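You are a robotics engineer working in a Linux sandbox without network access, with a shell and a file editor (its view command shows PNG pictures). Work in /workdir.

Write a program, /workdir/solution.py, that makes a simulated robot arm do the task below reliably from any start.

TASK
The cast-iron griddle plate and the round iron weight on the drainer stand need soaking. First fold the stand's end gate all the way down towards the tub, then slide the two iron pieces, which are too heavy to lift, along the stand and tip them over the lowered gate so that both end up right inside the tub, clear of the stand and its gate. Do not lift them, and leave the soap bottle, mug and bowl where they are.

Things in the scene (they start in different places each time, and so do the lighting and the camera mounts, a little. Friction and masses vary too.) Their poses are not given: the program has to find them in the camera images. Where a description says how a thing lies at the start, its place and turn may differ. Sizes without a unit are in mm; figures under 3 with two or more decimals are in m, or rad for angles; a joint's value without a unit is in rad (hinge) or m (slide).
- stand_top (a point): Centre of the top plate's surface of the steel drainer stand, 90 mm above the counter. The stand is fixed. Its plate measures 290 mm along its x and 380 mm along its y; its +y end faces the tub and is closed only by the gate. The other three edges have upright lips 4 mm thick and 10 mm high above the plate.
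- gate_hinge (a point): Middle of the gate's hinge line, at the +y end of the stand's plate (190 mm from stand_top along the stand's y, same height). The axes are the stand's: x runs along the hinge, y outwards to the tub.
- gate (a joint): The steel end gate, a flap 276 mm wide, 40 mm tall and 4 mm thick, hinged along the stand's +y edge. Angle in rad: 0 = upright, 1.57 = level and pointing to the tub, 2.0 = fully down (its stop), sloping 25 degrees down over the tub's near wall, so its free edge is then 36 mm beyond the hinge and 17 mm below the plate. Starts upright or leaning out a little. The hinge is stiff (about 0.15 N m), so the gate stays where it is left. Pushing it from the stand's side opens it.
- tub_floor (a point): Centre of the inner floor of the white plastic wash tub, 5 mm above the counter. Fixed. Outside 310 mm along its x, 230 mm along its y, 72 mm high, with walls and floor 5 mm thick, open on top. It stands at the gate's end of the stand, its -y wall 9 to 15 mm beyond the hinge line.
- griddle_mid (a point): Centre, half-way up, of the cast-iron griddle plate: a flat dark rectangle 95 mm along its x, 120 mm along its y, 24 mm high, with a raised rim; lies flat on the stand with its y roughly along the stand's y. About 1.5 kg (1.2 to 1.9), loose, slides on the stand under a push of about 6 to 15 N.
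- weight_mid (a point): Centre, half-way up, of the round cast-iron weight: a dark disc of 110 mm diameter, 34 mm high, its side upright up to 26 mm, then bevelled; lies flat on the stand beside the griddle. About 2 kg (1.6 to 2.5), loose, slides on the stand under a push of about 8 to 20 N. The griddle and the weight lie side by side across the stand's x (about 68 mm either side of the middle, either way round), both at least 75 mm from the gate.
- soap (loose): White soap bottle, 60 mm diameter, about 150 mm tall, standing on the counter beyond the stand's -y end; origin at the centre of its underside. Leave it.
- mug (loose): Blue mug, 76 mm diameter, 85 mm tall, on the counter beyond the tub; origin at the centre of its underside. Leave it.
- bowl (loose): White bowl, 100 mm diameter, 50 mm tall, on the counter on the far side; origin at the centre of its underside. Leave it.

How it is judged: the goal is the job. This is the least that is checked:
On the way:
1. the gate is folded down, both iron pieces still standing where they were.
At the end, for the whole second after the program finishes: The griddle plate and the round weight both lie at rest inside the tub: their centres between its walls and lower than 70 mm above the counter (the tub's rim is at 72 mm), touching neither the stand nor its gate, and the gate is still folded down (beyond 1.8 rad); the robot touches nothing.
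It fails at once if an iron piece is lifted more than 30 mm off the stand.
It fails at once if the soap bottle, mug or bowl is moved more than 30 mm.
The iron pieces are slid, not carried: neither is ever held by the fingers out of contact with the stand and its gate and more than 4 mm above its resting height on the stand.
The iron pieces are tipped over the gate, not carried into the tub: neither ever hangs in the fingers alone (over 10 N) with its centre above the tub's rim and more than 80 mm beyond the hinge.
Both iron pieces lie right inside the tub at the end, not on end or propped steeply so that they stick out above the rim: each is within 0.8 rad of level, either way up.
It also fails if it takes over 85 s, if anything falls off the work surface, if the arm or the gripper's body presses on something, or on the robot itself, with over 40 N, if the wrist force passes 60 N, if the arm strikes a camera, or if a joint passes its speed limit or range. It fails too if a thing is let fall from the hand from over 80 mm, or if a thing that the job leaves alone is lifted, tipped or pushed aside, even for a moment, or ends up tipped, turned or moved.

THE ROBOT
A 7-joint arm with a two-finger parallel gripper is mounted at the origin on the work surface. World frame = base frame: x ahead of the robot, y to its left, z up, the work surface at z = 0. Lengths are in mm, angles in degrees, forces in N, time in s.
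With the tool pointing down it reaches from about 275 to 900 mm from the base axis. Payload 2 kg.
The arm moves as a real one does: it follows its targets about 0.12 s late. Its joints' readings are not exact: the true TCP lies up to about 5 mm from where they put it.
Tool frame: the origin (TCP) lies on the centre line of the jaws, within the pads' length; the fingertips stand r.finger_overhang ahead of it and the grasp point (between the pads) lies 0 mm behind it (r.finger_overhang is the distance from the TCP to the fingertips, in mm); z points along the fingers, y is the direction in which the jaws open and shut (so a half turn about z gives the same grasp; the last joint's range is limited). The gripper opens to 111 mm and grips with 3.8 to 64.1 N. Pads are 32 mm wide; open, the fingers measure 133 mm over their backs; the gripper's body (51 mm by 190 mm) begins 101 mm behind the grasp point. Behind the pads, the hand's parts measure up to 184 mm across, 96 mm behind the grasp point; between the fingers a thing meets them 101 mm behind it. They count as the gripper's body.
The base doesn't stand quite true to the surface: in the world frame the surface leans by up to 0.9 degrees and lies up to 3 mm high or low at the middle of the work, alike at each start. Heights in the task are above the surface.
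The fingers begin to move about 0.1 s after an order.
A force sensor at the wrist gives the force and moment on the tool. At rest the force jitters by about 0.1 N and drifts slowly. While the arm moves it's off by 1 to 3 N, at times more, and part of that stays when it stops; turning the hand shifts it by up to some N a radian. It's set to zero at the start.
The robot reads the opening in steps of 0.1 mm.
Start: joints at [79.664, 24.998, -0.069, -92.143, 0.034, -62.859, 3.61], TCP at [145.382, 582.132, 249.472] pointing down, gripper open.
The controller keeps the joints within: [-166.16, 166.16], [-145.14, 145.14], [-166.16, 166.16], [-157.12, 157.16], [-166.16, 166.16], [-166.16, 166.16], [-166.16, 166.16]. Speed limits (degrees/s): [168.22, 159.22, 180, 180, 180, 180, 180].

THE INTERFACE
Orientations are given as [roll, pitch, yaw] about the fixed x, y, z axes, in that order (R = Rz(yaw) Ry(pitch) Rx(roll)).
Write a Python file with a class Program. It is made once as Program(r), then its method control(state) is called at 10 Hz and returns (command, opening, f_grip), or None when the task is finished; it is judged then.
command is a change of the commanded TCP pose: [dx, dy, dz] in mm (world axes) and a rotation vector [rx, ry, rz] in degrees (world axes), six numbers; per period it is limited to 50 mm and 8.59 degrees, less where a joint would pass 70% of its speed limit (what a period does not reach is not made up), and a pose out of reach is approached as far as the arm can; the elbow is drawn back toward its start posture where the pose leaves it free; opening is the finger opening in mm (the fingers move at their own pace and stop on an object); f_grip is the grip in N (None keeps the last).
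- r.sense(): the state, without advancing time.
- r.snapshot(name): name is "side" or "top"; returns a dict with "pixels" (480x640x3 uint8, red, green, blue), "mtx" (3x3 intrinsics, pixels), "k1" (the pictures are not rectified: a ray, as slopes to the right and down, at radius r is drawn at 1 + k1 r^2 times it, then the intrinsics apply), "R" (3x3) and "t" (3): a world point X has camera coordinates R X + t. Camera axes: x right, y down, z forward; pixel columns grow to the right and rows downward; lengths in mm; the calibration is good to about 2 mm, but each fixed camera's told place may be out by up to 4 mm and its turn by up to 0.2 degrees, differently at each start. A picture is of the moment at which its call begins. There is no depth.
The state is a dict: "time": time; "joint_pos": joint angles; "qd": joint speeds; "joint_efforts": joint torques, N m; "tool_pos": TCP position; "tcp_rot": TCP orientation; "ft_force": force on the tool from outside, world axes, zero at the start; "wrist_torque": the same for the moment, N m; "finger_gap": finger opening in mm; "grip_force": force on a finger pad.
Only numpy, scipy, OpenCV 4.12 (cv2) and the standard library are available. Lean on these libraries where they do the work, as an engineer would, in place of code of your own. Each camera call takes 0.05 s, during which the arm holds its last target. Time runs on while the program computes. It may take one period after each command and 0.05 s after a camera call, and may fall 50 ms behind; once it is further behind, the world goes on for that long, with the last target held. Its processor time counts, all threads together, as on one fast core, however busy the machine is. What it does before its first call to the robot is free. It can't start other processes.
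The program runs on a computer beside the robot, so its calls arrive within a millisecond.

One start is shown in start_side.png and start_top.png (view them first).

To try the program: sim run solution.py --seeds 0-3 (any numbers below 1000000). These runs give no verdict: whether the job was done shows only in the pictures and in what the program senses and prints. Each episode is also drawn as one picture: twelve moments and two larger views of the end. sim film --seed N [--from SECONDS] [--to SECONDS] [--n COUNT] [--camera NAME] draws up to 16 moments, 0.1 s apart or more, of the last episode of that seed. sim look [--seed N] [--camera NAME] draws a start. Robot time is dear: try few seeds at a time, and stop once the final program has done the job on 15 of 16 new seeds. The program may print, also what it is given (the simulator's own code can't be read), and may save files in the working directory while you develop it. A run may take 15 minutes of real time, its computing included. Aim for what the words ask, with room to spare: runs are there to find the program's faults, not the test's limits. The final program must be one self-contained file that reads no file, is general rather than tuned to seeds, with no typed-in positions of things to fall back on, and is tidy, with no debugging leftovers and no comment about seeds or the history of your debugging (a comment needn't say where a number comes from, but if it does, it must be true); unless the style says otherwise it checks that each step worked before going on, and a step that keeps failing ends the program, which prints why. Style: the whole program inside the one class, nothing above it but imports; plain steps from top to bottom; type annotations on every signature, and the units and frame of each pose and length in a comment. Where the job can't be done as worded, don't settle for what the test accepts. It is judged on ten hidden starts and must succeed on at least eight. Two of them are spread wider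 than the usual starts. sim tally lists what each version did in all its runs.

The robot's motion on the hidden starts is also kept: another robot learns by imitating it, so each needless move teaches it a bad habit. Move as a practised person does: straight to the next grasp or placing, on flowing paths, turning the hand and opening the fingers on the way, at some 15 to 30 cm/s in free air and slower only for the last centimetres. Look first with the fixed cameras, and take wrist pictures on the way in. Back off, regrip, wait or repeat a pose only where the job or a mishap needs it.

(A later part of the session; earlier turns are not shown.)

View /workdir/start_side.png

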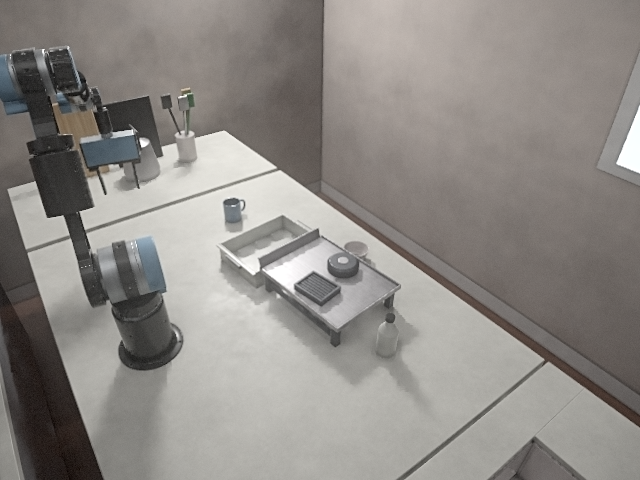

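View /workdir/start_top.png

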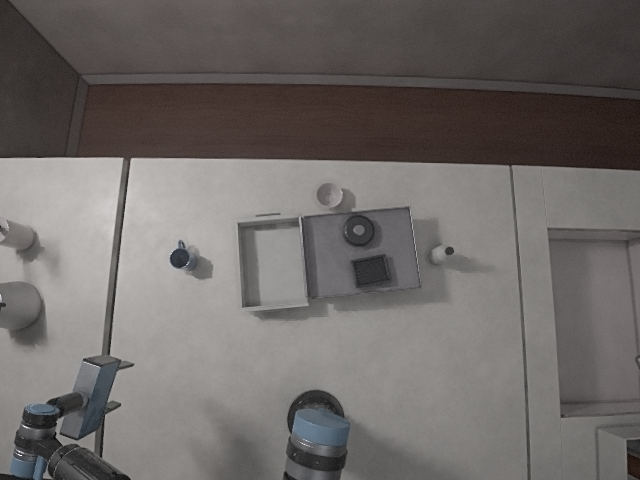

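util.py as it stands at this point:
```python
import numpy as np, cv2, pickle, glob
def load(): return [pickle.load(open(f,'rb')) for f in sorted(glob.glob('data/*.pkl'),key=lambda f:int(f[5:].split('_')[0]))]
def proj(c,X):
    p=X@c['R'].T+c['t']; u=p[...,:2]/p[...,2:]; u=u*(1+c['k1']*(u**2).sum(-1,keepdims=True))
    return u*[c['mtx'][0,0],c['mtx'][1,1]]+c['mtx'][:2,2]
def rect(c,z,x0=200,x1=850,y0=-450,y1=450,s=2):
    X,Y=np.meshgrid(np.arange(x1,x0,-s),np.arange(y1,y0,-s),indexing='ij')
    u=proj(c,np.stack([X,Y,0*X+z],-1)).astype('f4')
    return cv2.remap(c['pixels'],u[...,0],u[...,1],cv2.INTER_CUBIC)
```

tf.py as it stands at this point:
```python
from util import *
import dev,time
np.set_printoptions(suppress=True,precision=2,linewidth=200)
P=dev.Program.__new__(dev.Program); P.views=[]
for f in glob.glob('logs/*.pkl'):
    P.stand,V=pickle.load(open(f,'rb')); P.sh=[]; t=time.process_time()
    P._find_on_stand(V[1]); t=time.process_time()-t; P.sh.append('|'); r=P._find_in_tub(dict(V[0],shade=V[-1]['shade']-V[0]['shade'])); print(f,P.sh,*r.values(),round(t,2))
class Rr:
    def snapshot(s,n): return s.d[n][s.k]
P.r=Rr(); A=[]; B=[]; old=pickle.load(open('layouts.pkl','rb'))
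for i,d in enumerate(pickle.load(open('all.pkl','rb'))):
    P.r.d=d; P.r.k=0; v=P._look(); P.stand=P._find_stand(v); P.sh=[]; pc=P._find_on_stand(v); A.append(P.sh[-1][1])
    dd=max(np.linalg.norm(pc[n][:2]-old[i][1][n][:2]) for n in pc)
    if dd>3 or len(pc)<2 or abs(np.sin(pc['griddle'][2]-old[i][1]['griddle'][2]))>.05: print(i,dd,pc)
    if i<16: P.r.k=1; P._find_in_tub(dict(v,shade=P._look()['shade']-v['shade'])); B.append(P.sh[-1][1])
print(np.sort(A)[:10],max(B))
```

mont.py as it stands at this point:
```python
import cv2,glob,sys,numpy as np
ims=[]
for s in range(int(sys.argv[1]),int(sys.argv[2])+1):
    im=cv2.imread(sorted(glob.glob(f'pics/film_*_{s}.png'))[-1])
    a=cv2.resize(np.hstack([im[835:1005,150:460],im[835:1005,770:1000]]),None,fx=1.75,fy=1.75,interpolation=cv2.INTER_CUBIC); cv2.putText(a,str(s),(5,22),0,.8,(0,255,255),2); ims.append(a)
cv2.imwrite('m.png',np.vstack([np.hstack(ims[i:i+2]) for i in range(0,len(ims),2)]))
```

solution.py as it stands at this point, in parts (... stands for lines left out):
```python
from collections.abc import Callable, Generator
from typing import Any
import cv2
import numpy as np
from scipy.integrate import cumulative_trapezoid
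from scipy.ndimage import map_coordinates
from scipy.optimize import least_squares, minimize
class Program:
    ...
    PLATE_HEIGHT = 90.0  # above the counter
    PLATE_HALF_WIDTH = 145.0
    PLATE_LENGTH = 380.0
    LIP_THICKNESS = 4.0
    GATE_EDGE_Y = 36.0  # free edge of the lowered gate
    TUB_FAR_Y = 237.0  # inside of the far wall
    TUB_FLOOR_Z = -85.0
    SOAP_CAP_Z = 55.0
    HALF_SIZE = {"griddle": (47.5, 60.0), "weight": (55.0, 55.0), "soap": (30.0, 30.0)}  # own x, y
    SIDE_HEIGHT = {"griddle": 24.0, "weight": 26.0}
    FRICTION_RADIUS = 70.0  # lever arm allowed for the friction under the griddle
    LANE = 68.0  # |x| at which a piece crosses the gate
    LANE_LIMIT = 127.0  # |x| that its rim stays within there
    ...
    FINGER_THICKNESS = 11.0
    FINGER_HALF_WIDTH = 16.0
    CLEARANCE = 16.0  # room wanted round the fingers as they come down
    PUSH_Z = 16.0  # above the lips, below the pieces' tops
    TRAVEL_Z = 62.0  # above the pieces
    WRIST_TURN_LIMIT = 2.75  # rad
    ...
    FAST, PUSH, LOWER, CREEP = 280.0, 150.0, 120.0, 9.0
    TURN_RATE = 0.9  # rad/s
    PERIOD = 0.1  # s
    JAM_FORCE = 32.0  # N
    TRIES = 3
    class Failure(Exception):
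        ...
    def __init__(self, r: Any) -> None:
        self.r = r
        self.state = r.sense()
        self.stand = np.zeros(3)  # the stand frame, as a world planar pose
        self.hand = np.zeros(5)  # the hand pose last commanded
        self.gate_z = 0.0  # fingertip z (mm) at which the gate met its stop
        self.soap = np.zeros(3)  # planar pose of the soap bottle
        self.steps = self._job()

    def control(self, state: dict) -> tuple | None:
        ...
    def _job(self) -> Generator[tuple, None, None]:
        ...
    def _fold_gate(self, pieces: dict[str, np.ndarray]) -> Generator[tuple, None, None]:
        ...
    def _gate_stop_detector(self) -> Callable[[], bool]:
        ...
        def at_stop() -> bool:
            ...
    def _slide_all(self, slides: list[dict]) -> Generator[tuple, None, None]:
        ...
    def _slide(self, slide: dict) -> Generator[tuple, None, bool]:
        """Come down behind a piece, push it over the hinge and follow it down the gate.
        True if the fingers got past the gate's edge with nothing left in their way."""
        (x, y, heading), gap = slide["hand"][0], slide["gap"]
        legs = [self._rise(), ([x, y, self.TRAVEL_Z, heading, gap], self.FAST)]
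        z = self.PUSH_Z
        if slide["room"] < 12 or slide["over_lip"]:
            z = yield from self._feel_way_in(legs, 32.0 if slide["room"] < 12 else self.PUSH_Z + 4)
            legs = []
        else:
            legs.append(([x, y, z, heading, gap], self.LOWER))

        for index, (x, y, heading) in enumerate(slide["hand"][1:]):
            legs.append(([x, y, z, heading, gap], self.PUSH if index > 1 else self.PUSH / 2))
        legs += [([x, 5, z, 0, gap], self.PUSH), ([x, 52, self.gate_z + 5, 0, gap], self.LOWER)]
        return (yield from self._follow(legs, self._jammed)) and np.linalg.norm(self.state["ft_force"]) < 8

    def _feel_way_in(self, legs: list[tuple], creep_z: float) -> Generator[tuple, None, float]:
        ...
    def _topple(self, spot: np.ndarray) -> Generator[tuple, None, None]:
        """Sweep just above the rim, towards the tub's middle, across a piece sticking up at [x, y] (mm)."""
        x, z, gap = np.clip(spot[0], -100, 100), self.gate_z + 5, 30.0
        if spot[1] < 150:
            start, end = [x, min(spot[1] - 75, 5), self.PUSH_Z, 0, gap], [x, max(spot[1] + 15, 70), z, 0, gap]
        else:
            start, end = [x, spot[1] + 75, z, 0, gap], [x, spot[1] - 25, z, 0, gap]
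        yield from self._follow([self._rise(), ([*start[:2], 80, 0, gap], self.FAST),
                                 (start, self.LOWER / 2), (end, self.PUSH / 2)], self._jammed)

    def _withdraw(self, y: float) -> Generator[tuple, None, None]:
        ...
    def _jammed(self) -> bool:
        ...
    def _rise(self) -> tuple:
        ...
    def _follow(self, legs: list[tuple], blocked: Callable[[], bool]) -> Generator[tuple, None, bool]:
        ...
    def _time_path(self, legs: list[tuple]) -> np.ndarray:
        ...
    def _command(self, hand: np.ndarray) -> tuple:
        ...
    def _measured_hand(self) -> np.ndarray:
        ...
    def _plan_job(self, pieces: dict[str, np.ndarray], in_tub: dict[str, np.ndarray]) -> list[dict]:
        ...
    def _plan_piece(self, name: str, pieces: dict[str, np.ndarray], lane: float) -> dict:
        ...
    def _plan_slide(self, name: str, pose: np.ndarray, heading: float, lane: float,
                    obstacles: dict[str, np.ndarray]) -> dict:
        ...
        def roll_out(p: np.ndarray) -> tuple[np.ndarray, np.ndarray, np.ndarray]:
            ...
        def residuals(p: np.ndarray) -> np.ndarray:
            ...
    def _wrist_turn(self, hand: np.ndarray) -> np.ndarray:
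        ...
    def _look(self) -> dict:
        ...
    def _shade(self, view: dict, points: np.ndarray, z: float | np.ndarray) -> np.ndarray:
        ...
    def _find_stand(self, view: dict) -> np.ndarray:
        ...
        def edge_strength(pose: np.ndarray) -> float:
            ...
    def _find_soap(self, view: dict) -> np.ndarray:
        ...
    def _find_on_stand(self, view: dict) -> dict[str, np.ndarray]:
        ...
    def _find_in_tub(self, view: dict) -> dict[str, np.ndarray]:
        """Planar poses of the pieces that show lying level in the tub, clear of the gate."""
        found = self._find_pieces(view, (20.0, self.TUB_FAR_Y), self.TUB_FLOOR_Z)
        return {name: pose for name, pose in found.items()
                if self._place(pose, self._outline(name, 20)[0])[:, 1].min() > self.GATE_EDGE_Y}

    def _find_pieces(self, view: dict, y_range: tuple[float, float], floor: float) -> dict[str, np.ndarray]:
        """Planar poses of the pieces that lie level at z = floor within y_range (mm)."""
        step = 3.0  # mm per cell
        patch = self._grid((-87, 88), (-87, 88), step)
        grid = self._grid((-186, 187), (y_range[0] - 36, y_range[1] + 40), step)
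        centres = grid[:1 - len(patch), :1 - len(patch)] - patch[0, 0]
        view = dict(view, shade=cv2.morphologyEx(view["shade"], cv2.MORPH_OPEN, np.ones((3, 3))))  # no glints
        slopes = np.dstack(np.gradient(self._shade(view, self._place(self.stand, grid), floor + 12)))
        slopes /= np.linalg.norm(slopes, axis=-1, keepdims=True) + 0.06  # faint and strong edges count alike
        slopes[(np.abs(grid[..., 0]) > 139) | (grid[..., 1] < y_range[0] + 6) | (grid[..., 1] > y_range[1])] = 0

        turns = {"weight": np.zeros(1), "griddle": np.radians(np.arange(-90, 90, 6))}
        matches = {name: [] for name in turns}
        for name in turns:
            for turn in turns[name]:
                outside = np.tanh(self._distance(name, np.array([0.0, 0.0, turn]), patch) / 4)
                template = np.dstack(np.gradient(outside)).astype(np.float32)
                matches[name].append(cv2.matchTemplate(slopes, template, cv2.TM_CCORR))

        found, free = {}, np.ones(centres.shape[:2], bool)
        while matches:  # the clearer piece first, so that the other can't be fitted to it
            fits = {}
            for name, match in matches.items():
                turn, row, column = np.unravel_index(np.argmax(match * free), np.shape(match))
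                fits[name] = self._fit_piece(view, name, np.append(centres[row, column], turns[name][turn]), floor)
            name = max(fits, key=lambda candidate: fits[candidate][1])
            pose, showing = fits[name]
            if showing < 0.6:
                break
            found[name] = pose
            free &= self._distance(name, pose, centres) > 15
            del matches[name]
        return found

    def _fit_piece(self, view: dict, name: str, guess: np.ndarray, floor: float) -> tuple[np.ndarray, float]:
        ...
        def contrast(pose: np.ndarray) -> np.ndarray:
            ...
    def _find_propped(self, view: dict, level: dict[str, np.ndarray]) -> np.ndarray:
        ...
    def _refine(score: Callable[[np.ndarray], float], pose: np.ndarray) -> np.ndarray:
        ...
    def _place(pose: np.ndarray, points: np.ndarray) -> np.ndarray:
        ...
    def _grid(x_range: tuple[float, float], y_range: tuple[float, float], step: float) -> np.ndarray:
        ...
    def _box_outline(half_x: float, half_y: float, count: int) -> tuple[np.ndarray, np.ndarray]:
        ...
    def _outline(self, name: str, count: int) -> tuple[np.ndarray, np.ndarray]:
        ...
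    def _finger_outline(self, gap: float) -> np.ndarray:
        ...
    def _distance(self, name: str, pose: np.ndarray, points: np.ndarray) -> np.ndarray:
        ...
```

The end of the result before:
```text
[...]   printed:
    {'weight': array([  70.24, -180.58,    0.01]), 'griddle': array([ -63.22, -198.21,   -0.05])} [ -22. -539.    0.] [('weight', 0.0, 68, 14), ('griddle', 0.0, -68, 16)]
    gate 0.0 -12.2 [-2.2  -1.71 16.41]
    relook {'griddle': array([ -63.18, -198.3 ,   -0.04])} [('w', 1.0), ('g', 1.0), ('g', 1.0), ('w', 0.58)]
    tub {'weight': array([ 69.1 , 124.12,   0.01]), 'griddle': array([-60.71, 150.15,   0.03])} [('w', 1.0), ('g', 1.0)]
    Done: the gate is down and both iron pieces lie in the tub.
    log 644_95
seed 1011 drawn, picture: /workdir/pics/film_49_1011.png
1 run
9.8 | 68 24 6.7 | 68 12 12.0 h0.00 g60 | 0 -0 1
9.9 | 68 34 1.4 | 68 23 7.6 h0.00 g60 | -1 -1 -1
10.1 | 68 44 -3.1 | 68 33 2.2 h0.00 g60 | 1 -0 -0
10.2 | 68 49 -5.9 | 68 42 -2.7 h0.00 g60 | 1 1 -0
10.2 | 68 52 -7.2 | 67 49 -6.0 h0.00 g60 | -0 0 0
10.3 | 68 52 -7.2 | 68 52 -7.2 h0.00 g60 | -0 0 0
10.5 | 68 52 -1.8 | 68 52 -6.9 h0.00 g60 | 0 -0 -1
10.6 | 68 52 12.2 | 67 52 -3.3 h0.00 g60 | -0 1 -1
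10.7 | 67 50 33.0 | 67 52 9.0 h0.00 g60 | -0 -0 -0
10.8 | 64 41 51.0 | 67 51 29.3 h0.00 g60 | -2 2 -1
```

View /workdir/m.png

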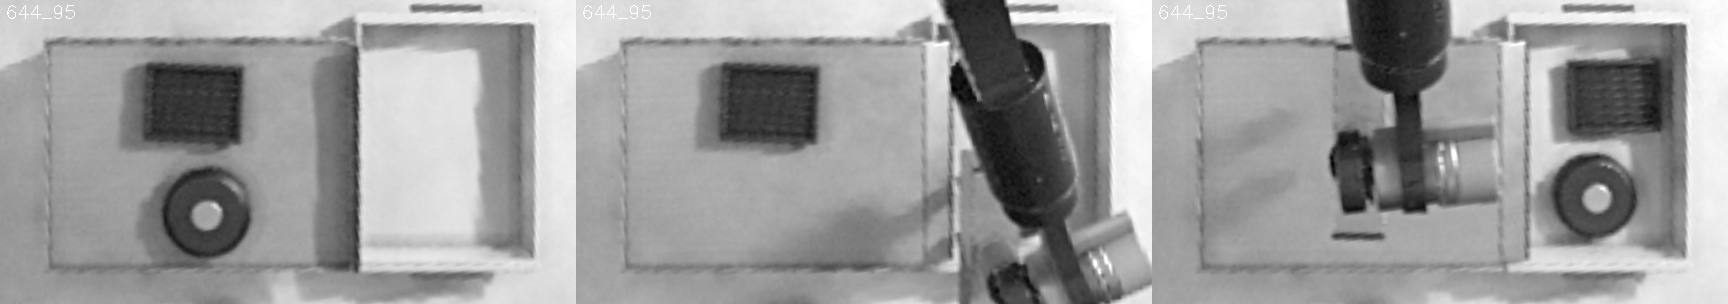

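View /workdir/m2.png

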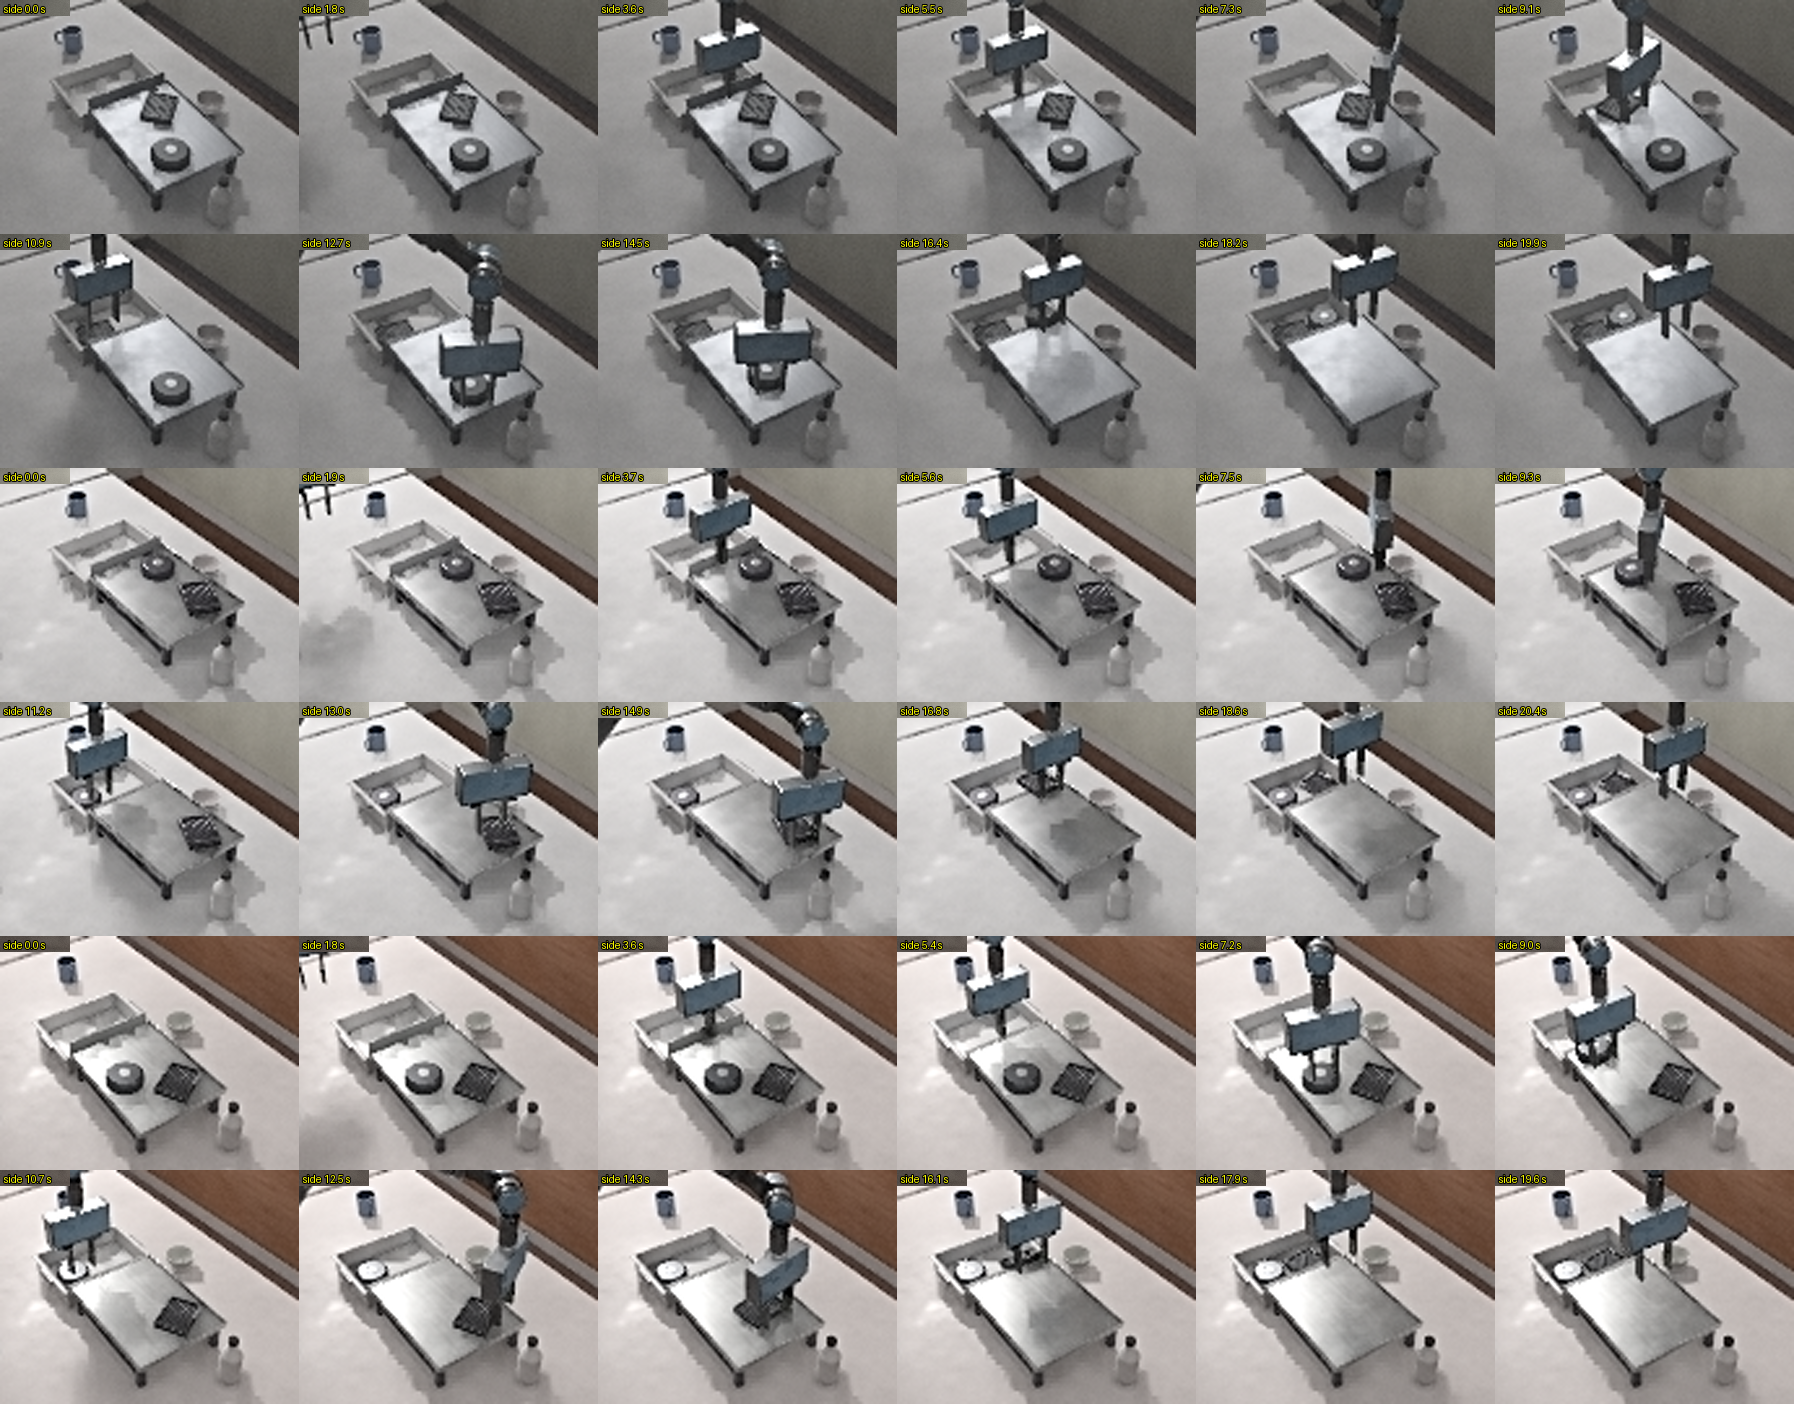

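```bash
cd /workdir; cat > t3.py <<'E'
from util import *
import dev
np.set_printoptions(suppress=True,precision=2)
P=dev.Program.__new__(dev.Program); P.stand,V=pickle.load(open('logs/644_95.pkl','rb'))
f=P._fit_piece
def g(v,n,gu,fl):
    r=f(v,n,gu,fl); print(n,gu,r); return r
P._fit_piece=g; print(P._find_on_stand(V[1]))
E
python3 t3.py
```

```text
weight [ -57. -191.    0.] (array([ -56.66, -192.51,    0.01]), 0.7916666666666666)
griddle [ -63. -200.    0.] (array([ -63.18, -198.3 ,   -0.04]), 1.0)
weight [ -60. -275.    0.] (array([ -60.26, -230.04,    0.17]), 0.5833333333333334)
{'griddle': array([ -63.18, -198.3 ,   -0.04])}
```

```bash
cd /workdir; sed -i 's/            if showing < 0.6:/            if showing < 0.6 or any(self._distance(other, found[other], pose[:2]) < 0 for other in found):/' dev.py; grep -v '#DBG' dev.py > solution.py; grep -n "showing < 0.6" solution.py; OMP_NUM_THREADS=1 python3 tf.py | tail -4 && sim run solution.py --seeds 2000-2007 | grep -v 'drawn\|printed'; python3 mont.py 2000 2007
```

View /workdir/m.png

```text
441:            if showing < 0.6 or any(self._distance(other, found[other], pose[:2]) < 0 for other in found):
logs/644_95.pkl [('g', 1.0), ('w', 0.58), '|', ('w', 1.0), ('g', 1.0)] [ 69.1  124.12   0.01] [-60.71 150.15   0.03] 0.12
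logs/563_132.pkl [('w', 0.79), ('g', 0.65), '|', ('w', 1.0), ('g', 0.98)] [-68.04 138.02   0.01] [ 60.63 130.59  -0.17] 0.1
60 139.41017008120434 {'griddle': array([ 44.61, -86.05,  -1.36]), 'weight': array([  73.06, -214.81,    0.01])}
[0.75 0.78 0.82 0.84 0.86 0.88 0.89 0.9  0.91 0.91] 0.0
seed 2000: ran (19.32 s, 0.17 s of it while the program computed)
  peaks (forces smoothed over 0.04 s; joint_speed as a share of its limit): {'wrist_N': 19.79, 'joint_speed': 0.24}
    Done: the gate is down and both iron pieces lie in the tub.
seed 2001: ran (38.48 s, 0.38 s of it while the program computed)
  peaks (forces smoothed over 0.04 s; joint_speed as a share of its limit): {'wrist_N': 19.37, 'joint_speed': 0.24}
    Stopped: the griddle did not show level in the tub in 3 tries.
seed 2002: ran (18.37 s, 0.23 s of it while the program computed)
  peaks (forces smoothed over 0.04 s; joint_speed as a share of its limit): {'wrist_N': 16.32, 'joint_speed': 0.22}
    Done: the gate is down and both iron pieces lie in the tub.
seed 2003: ran (19.75 s, 0.3 s of it while the program computed)
  peaks (forces smoothed over 0.04 s; joint_speed as a share of its limit): {'wrist_N': 18.19, 'joint_speed': 0.29}
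    Done: the gate is down and both iron pieces lie in the tub.
seed 2004: ran (17.95 s, 0.2 s of it while the program computed)
  peaks (forces smoothed over 0.04 s; joint_speed as a share of its limit): {'wrist_N': 17.83, 'joint_speed': 0.24}
    Done: the gate is down and both iron pieces lie in the tub.
seed 2005: ran (17.97 s, 0.23 s of it while the program computed)
  peaks (forces smoothed over 0.04 s; joint_speed as a share of its limit): {'wrist_N': 16.96, 'joint_speed': 0.23}
    Done: the gate is down and both iron pieces lie in the tub.
seed 2006: ran (17.49 s, 0.24 s of it while the program computed)
  peaks (forces smoothed over 0.04 s; joint_speed as a share of its limit): {'wrist_N': 16.75, 'joint_speed': 0.22}
    Done: the gate is down and both iron pieces lie in the tub.
seed 2007: ran (17.17 s, 0.42 s of it while the program computed)
  peaks (forces smoothed over 0.04 s; joint_speed as a share of its limit): {'wrist_N': 20.92, 'joint_speed': 0.28}
    Done: the gate is down and both iron pieces lie in the tub.
8 run
```

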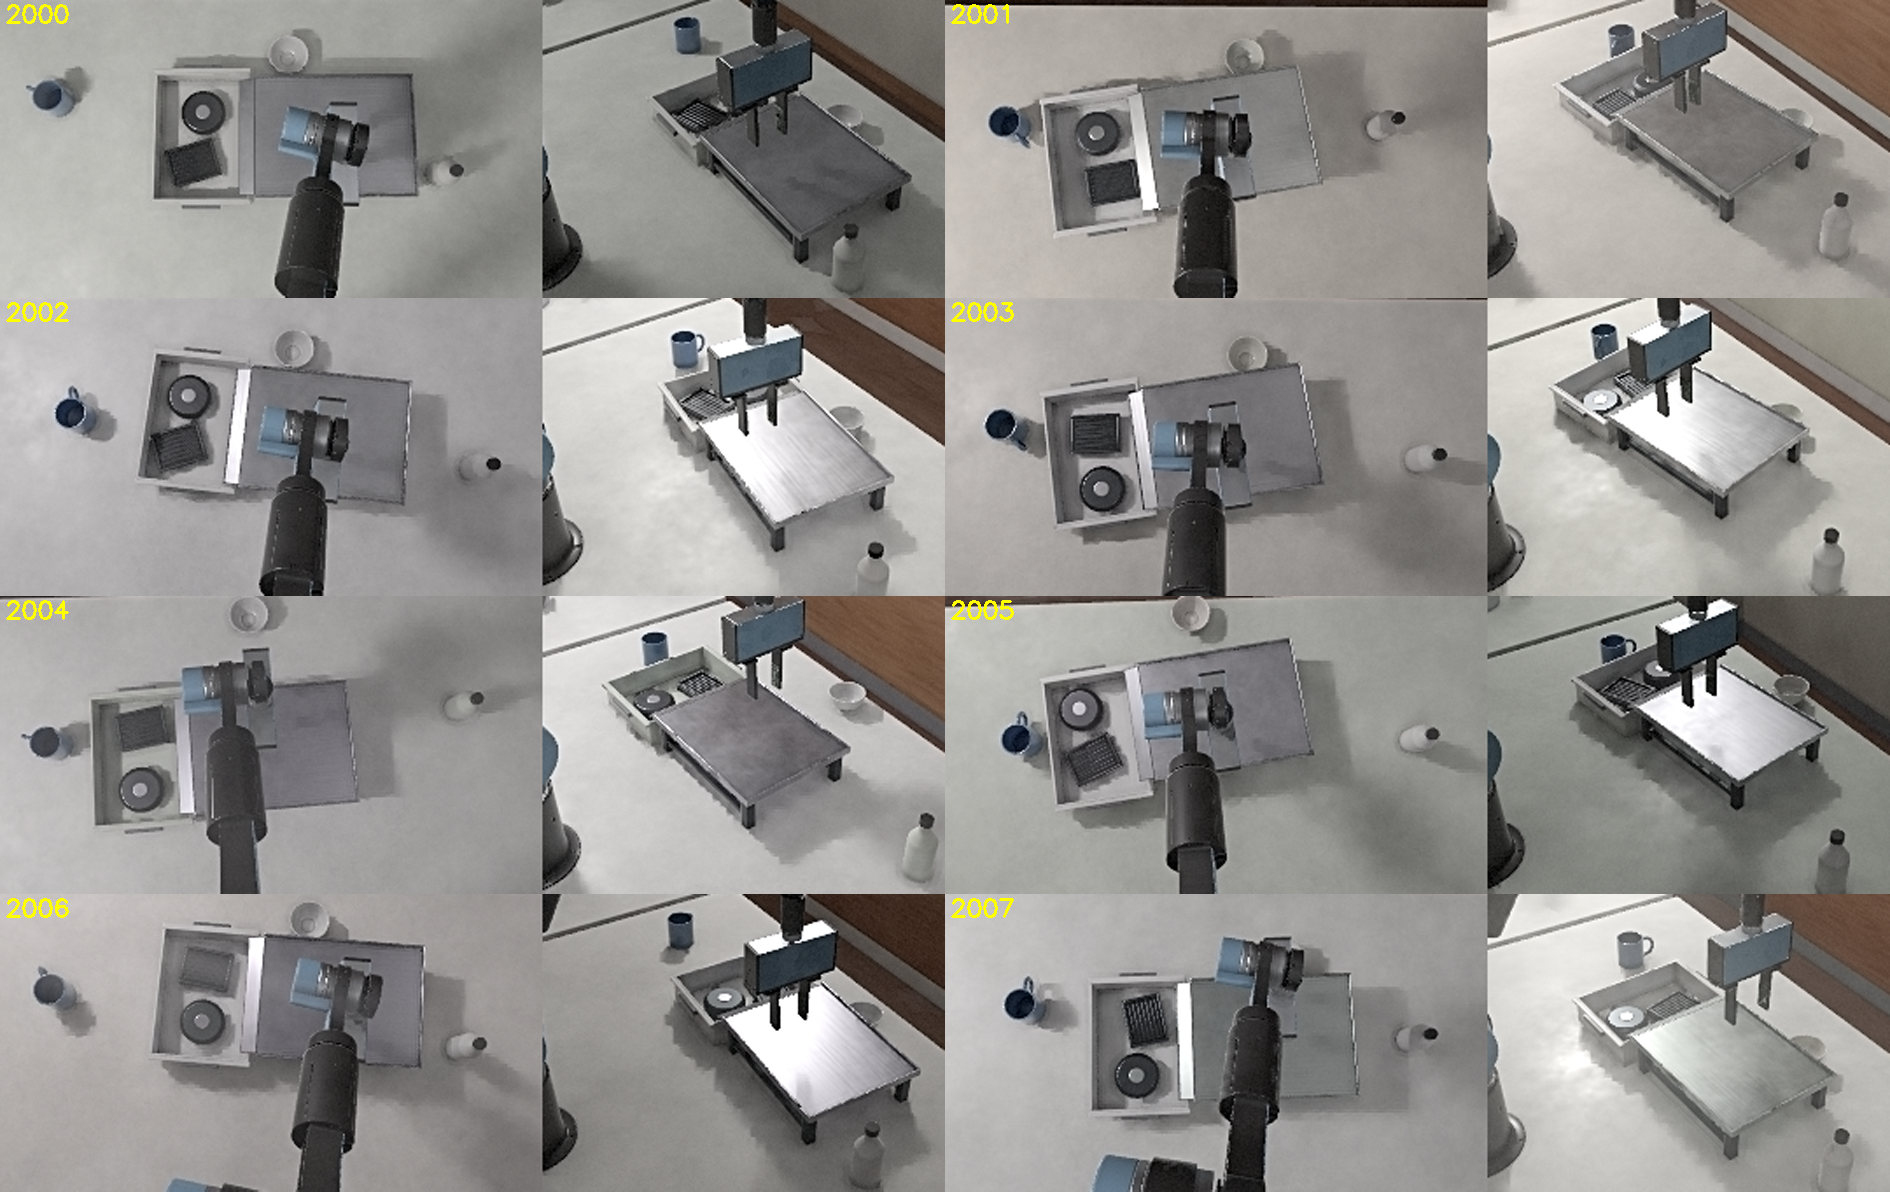

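```bash
cd /workdir; python3 - <<'E'
s=open('dev.py').read()
def rep(a,b):
    global s
    assert a in s,a
    s=s.replace(a,b)
rep('''        self.steps = self._job()
''','''        self.swept: list[float] = []  # each x (mm) at which the fingers ran freely past the gate's edge
        self.steps = self._job()
''')
rep('''        return (yield from self._follow(legs, self._jammed)) and np.linalg.norm(self.state["ft_force"]) < 8
''','''        return (yield from self._sweep(legs))

    def _sweep(self, legs: list[tuple]) -> Generator[tuple, None, bool]:
        """Push along legs that end beyond the gate's edge. True if the fingers end there, touching nothing."""
        arrived = yield from self._follow(legs, self._jammed)
        if not arrived or np.linalg.norm(self.state["ft_force"]) > 8:
            return False
        self.swept.append(self.hand[0])
        return True
''')
rep('''        yield from self._follow([self._rise(), ([*start[:2], 80, 0, gap], self.FAST),
                                 (start, self.LOWER / 2), (end, self.PUSH / 2)], self._jammed)
''','''        yield from self._sweep([self._rise(), ([*start[:2], 80, 0, gap], self.FAST),
                                (start, self.LOWER / 2), (end, self.PUSH / 2)])
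''')
rep('''clear of the gate."""
        found''','''clear of the gate.
        Where the fingers have swept past the gate's edge, a piece that reaches it lies under it, not on it."""
        found''')
rep('''.min() > self.GATE_EDGE_Y}''','''.min() > self.GATE_EDGE_Y
                or any(abs(pose[0] - x) < 40 for x in self.swept)}''')
open('dev.py','w').write(s)
E
sim run dev.py --seeds 2001-2001; sh lg $(basename $(ls -t logs/*.txt|head -1) .txt) 7 | awk '$8>-80 && $9<20'
```

```text
seed 2001: ran (19.33 s, 0.38 s of it while the program computed)
  peaks (forces smoothed over 0.04 s; joint_speed as a share of its limit): {'wrist_N': 19.37, 'joint_speed': 0.24}
  printed:
    {'griddle': array([ -50.98, -103.  ,   -0.39]), 'weight': array([ -53.89, -256.31,   -0.02])} [ -25. -575.    0.] [('weight', 0.5, 70, 14), ('griddle', 3.0, -48, 16)]
    gate 45.0 -12.3 [-2.65 -3.99 19.2 ]
    relook {'griddle': array([ -49.72, -101.83,   -0.41])} [('g', 0.91), ('w', 0.86), ('g', 0.98), ('w', 0.44)]
    tub {'griddle': array([-56.77,  96.3 ,   0.02]), 'weight': array([ 66.28, 120.39,   0.01])} [('g', 0.99), ('w', 0.92)]
    Done: the gate is down and both iron pieces lie in the tub.
    log 559_145
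seed 2001 drawn, picture: /workdir/pics/film_58_2001.png
1 run
11.4 | 70 -54 16.0 | 70 -71 16.2 h-0.02 g60 | -0 -4 -1
11.5 | 71 -39 16.0 | 70 -56 16.4 h-0.01 g60 | -1 -6 3
11.6 | 71 -24 16.0 | 71 -40 17.1 h0.00 g60 | -0 -2 0
11.7 | 71 -9 15.6 | 71 -24 17.2 h0.00 g60 | -1 -2 0
11.8 | 71 4 13.7 | 71 -9 16.6 h0.00 g60 | -2 -1 -0
11.9 | 71 16 10.1 | 71 4 14.6 h0.00 g60 | 0 -1 -0
12.0 | 71 27 5.0 | 71 15 10.9 h0.00 g60 | -1 -1 -1
12.1 | 71 38 -0.2 | 71 26 5.9 h0.00 g60 | -1 -2 -1
12.2 | 71 46 -4.2 | 71 36 0.5 h0.00 g60 | -2 -1 -1
12.3 | 71 51 -6.6 | 70 45 -3.9 h0.00 g60 | -1 0 -0
12.4 | 71 52 -7.3 | 70 50 -6.5 h0.00 g60 | -0 -0 -0
12.6 | 71 52 -1.9 | 71 52 -6.9 h0.00 g60 | -1 -1 -1
12.7 | 71 52 12.1 | 70 52 -3.3 h-0.00 g60 | -1 -1 -1
12.8 | 70 51 32.9 | 70 51 8.9 h-0.00 g60 | -1 -1 -1
15.6 | -50 -55 16.0 | -49 -71 16.6 h-0.00 g59 | -1 -5 4
15.7 | -50 -40 16.0 | -50 -56 16.8 h-0.01 g59 | -1 -2 1
15.8 | -50 -25 16.0 | -50 -40 16.6 h-0.01 g59 | -0 -1 -1
15.9 | -50 -10 15.7 | -50 -26 16.5 h-0.00 g59 | -1 -1 1
16.0 | -50 3 13.9 | -50 -11 16.2 h-0.00 g59 | -1 -0 0
16.1 | -50 15 10.4 | -50 2 14.5 h-0.00 g59 | -0 0 1
16.2 | -50 26 5.4 | -49 14 11.2 h0.00 g59 | -0 -1 -1
16.3 | -50 37 0.1 | -50 25 6.3 h0.00 g59 | -1 -1 1
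16.4 | -50 45 -4.0 | -50 36 0.9 h0.00 g59 | -0 -0 -0
16.5 | -50 50 -6.5 | -50 44 -3.6 h0.00 g59 | 0 1 -1
16.6 | -50 52 -7.3 | -50 50 -6.3 h0.00 g59 | 0 -2 0
16.7 | -50 52 -1.9 | -50 52 -6.7 h0.00 g59 | -0 -1 0
16.8 | -50 52 12.1 | -50 52 -3.1 h-0.00 g59 | -1 -1 -1
16.9 | -50 50 33.1 | -51 51 9.2 h-0.00 g59 | -1 -1 -1
```

```bash
cd /workdir; grep -v '#DBG' dev.py > solution.py; (sim run solution.py --seeds 3000-3007 | tee b1.txt; grep -q Stopped b1.txt || sim run solution.py --seeds 3008-3015) | grep -v 'drawn\|printed' | sed 's/(forces.*limit)//'; python3 mont.py 3000 3007; mv m.png m2.png; python3 mont.py 3008 3015; sim tally | tail -4; grep -n 'DBG\|open(\|pickle\|seed' solution.py
```

View /workdir/m2.png

View /workdir/m.png

```text
seed 3000: ran (18.58 s, 0.23 s of it while the program computed)
  peaks : {'wrist_N': 20.52, 'joint_speed': 0.22}
    Done: the gate is down and both iron pieces lie in the tub.
seed 3001: ran (17.03 s, 0.18 s of it while the program computed)
  peaks : {'wrist_N': 22.71, 'joint_speed': 0.27}
    Done: the gate is down and both iron pieces lie in the tub.
seed 3002: ran (17.1 s, 0.15 s of it while the program computed)
  peaks : {'wrist_N': 17.44, 'joint_speed': 0.23}
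    Done: the gate is down and both iron pieces lie in the tub.
seed 3003: ran (16.55 s, 0.2 s of it while the program computed)
  peaks : {'wrist_N': 22.48, 'joint_speed': 0.24}
    Done: the gate is down and both iron pieces lie in the tub.
seed 3004: ran (17.84 s, 0.29 s of it while the program computed)
  peaks : {'wrist_N': 15.66, 'joint_speed': 0.21}
    Done: the gate is down and both iron pieces lie in the tub.
seed 3005: ran (17.28 s, 0.23 s of it while the program computed)
  peaks : {'wrist_N': 20.36, 'joint_speed': 0.22}
    Done: the gate is down and both iron pieces lie in the tub.
seed 3006: ran (17.23 s, 0.18 s of it while the program computed)
  peaks : {'wrist_N': 20.54, 'joint_speed': 0.22}
    Done: the gate is down and both iron pieces lie in the tub.
seed 3007: ran (17.61 s, 0.16 s of it while the program computed)
  peaks : {'wrist_N': 19.91, 'joint_speed': 0.25}
    Done: the gate is down and both iron pieces lie in the tub.
8 run
seed 3008: ran (17.97 s, 0.22 s of it while the program computed)
  peaks : {'wrist_N': 21.12, 'joint_speed': 0.24}
    Done: the gate is down and both iron pieces lie in the tub.
seed 3009: ran (20.1 s, 0.25 s of it while the program computed)
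  peaks : {'wrist_N': 22.91, 'joint_speed': 0.21}
    Done: the gate is down and both iron pieces lie in the tub.
seed 3010: ran (16.61 s, 0.26 s of it while the program computed)
  peaks : {'wrist_N': 22.35, 'joint_speed': 0.23}
    Done: the gate is down and both iron pieces lie in the tub.
seed 3011: ran (17.71 s, 0.16 s of it while the program computed)
  peaks : {'wrist_N': 21.73, 'joint_speed': 0.23}
    Done: the gate is down and both iron pieces lie in the tub.
seed 3012: ran (17.4 s, 0.25 s of it while the program computed)
  peaks : {'wrist_N': 18.08, 'joint_speed': 0.21}
    Done: the gate is down and both iron pieces lie in the tub.
seed 3013: ran (18.33 s, 0.18 s of it while the program computed)
  peaks : {'wrist_N': 19.86, 'joint_speed': 0.21}
    Done: the gate is down and both iron pieces lie in the tub.
seed 3014: ran (19.12 s, 0.17 s of it while the program computed)
  peaks : {'wrist_N': 19.7, 'joint_speed': 0.26}
    Done: the gate is down and both iron pieces lie in the tub.
seed 3015: ran (18.68 s, 0.33 s of it while the program computed)
  peaks : {'wrist_N': 21.83, 'joint_speed': 0.29}
    Done: the gate is down and both iron pieces lie in the tub.
8 run
version 13, dev.py: 1 runs, on seeds 1011; peak wrist force 17 N, highest fall 14 mm, largest shift of a thing to be left alone 0 mm
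version 14, solution.py: 8 runs, on seeds 2000-2007; peak wrist force 21 N, highest fall 23 mm, largest shift of a thing to be left alone 0 mm
version 15, dev.py: 1 runs, on seeds 2001; peak wrist force 19 N, highest fall 18 mm, largest shift of a thing to be left alone 0 mm
version 16, solution.py as it stands: 16 runs, on seeds 3000-3015; peak wrist force 23 N, highest fall 19 mm, largest shift of a thing to be left alone 0 mm
```

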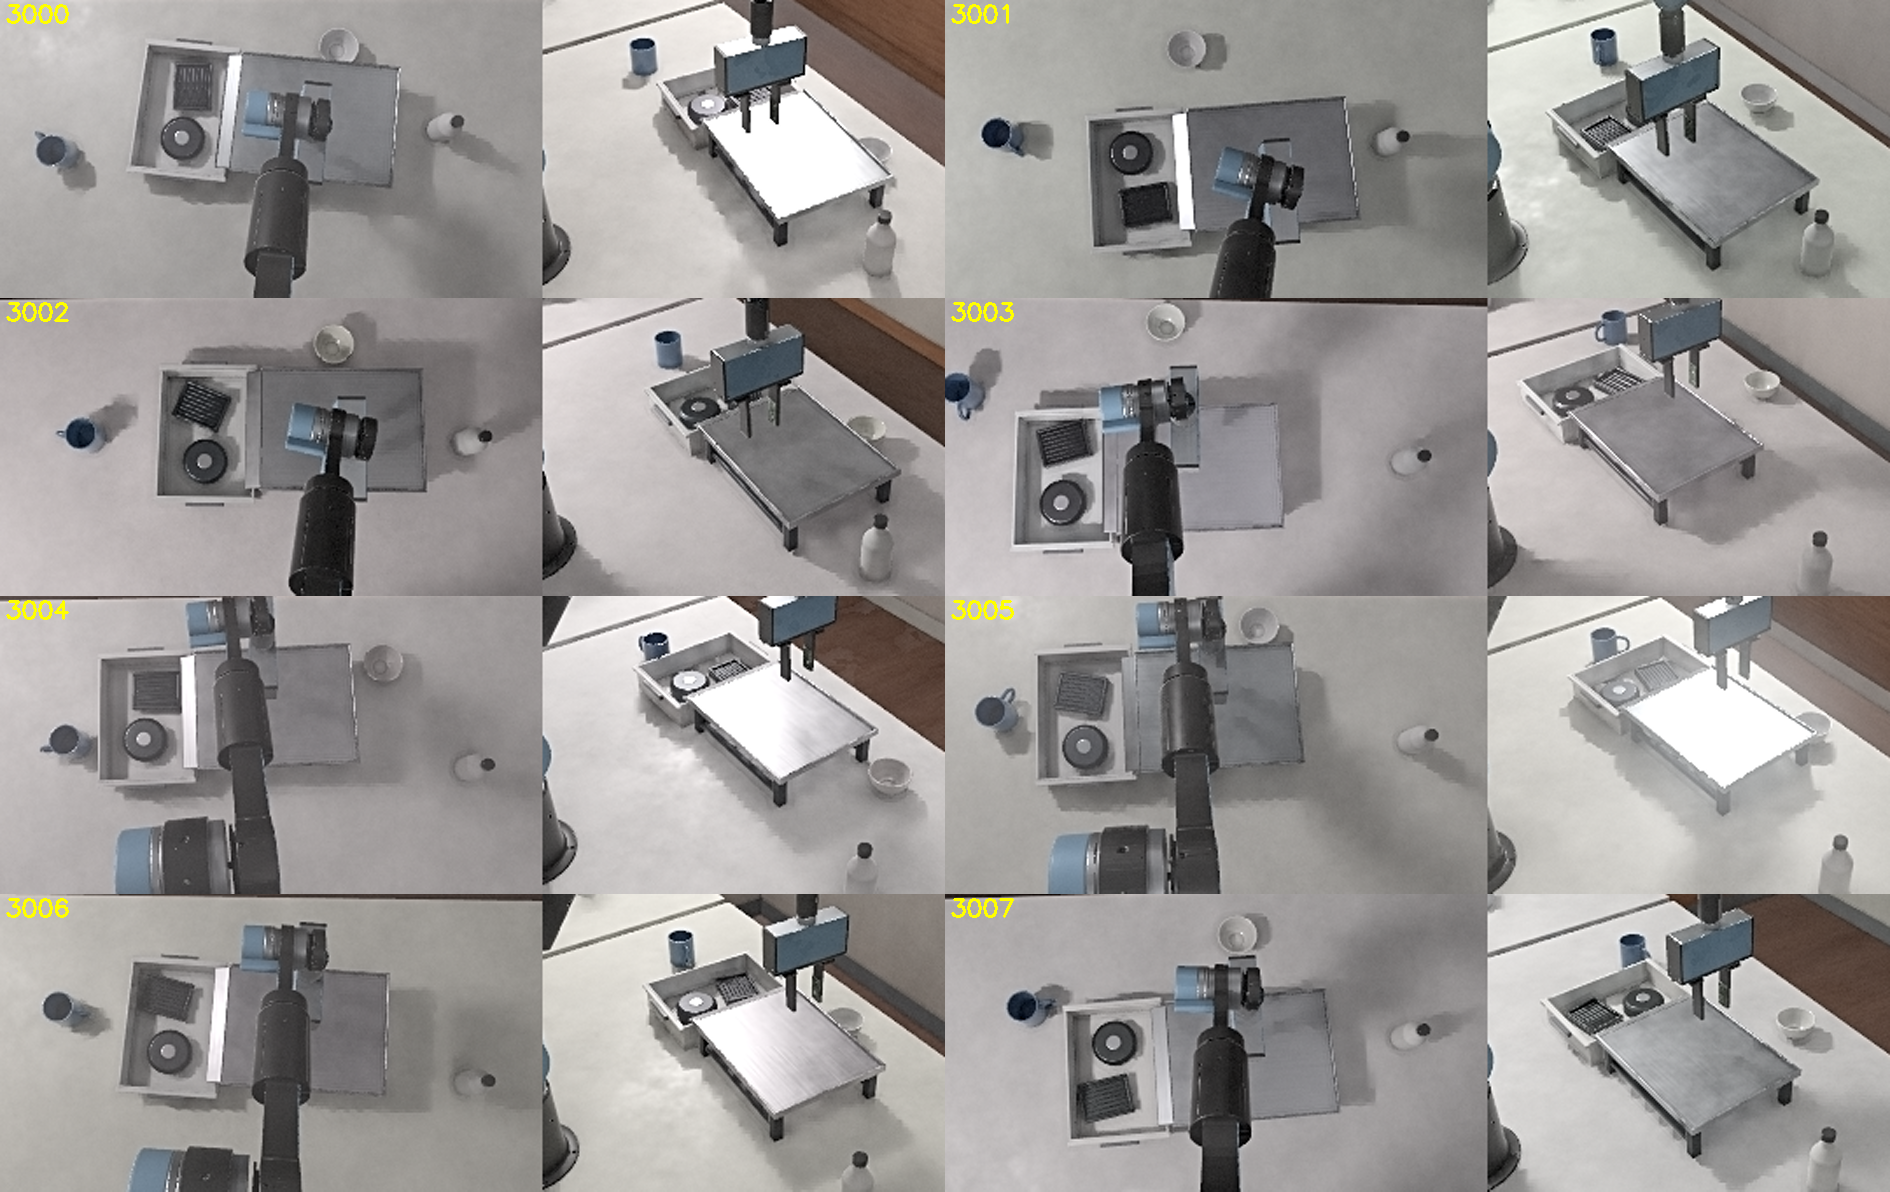

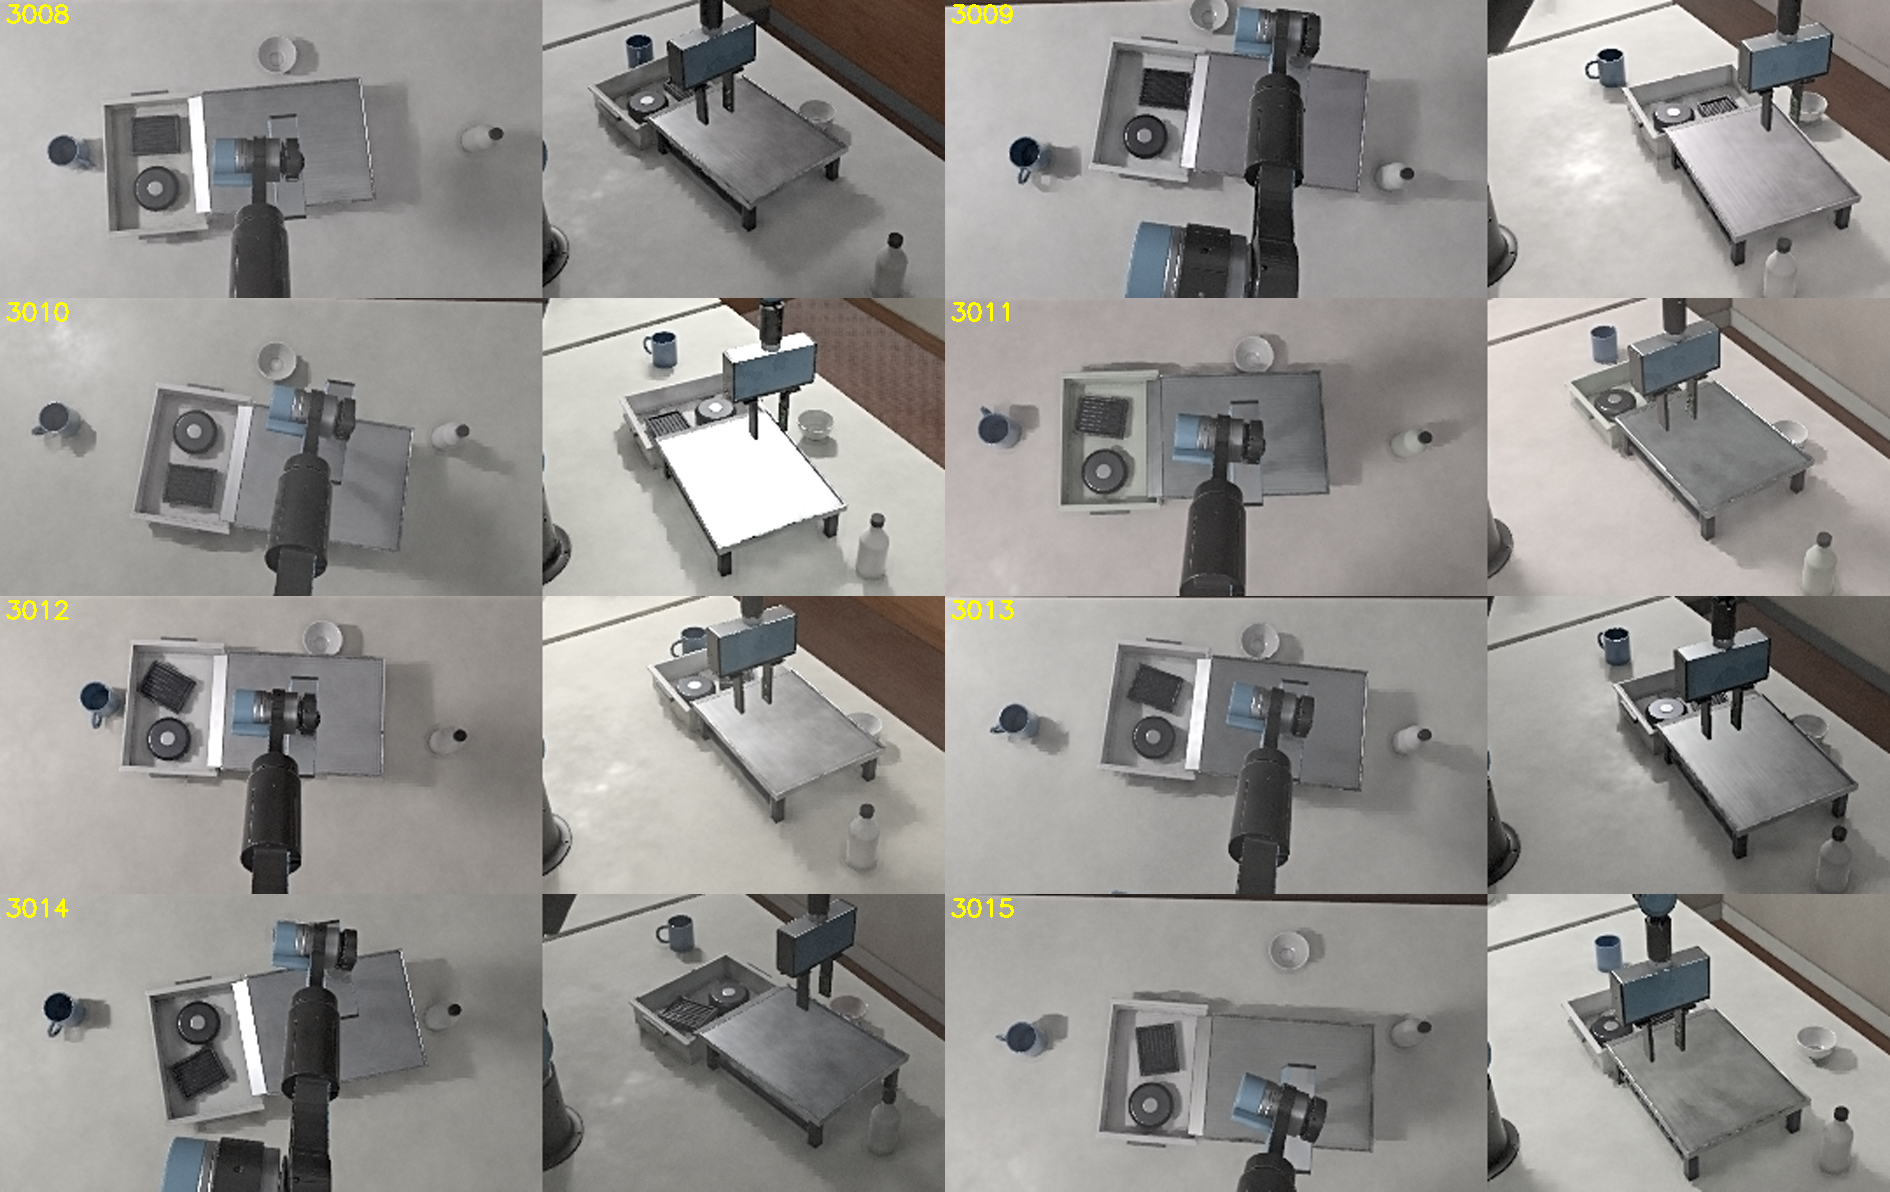

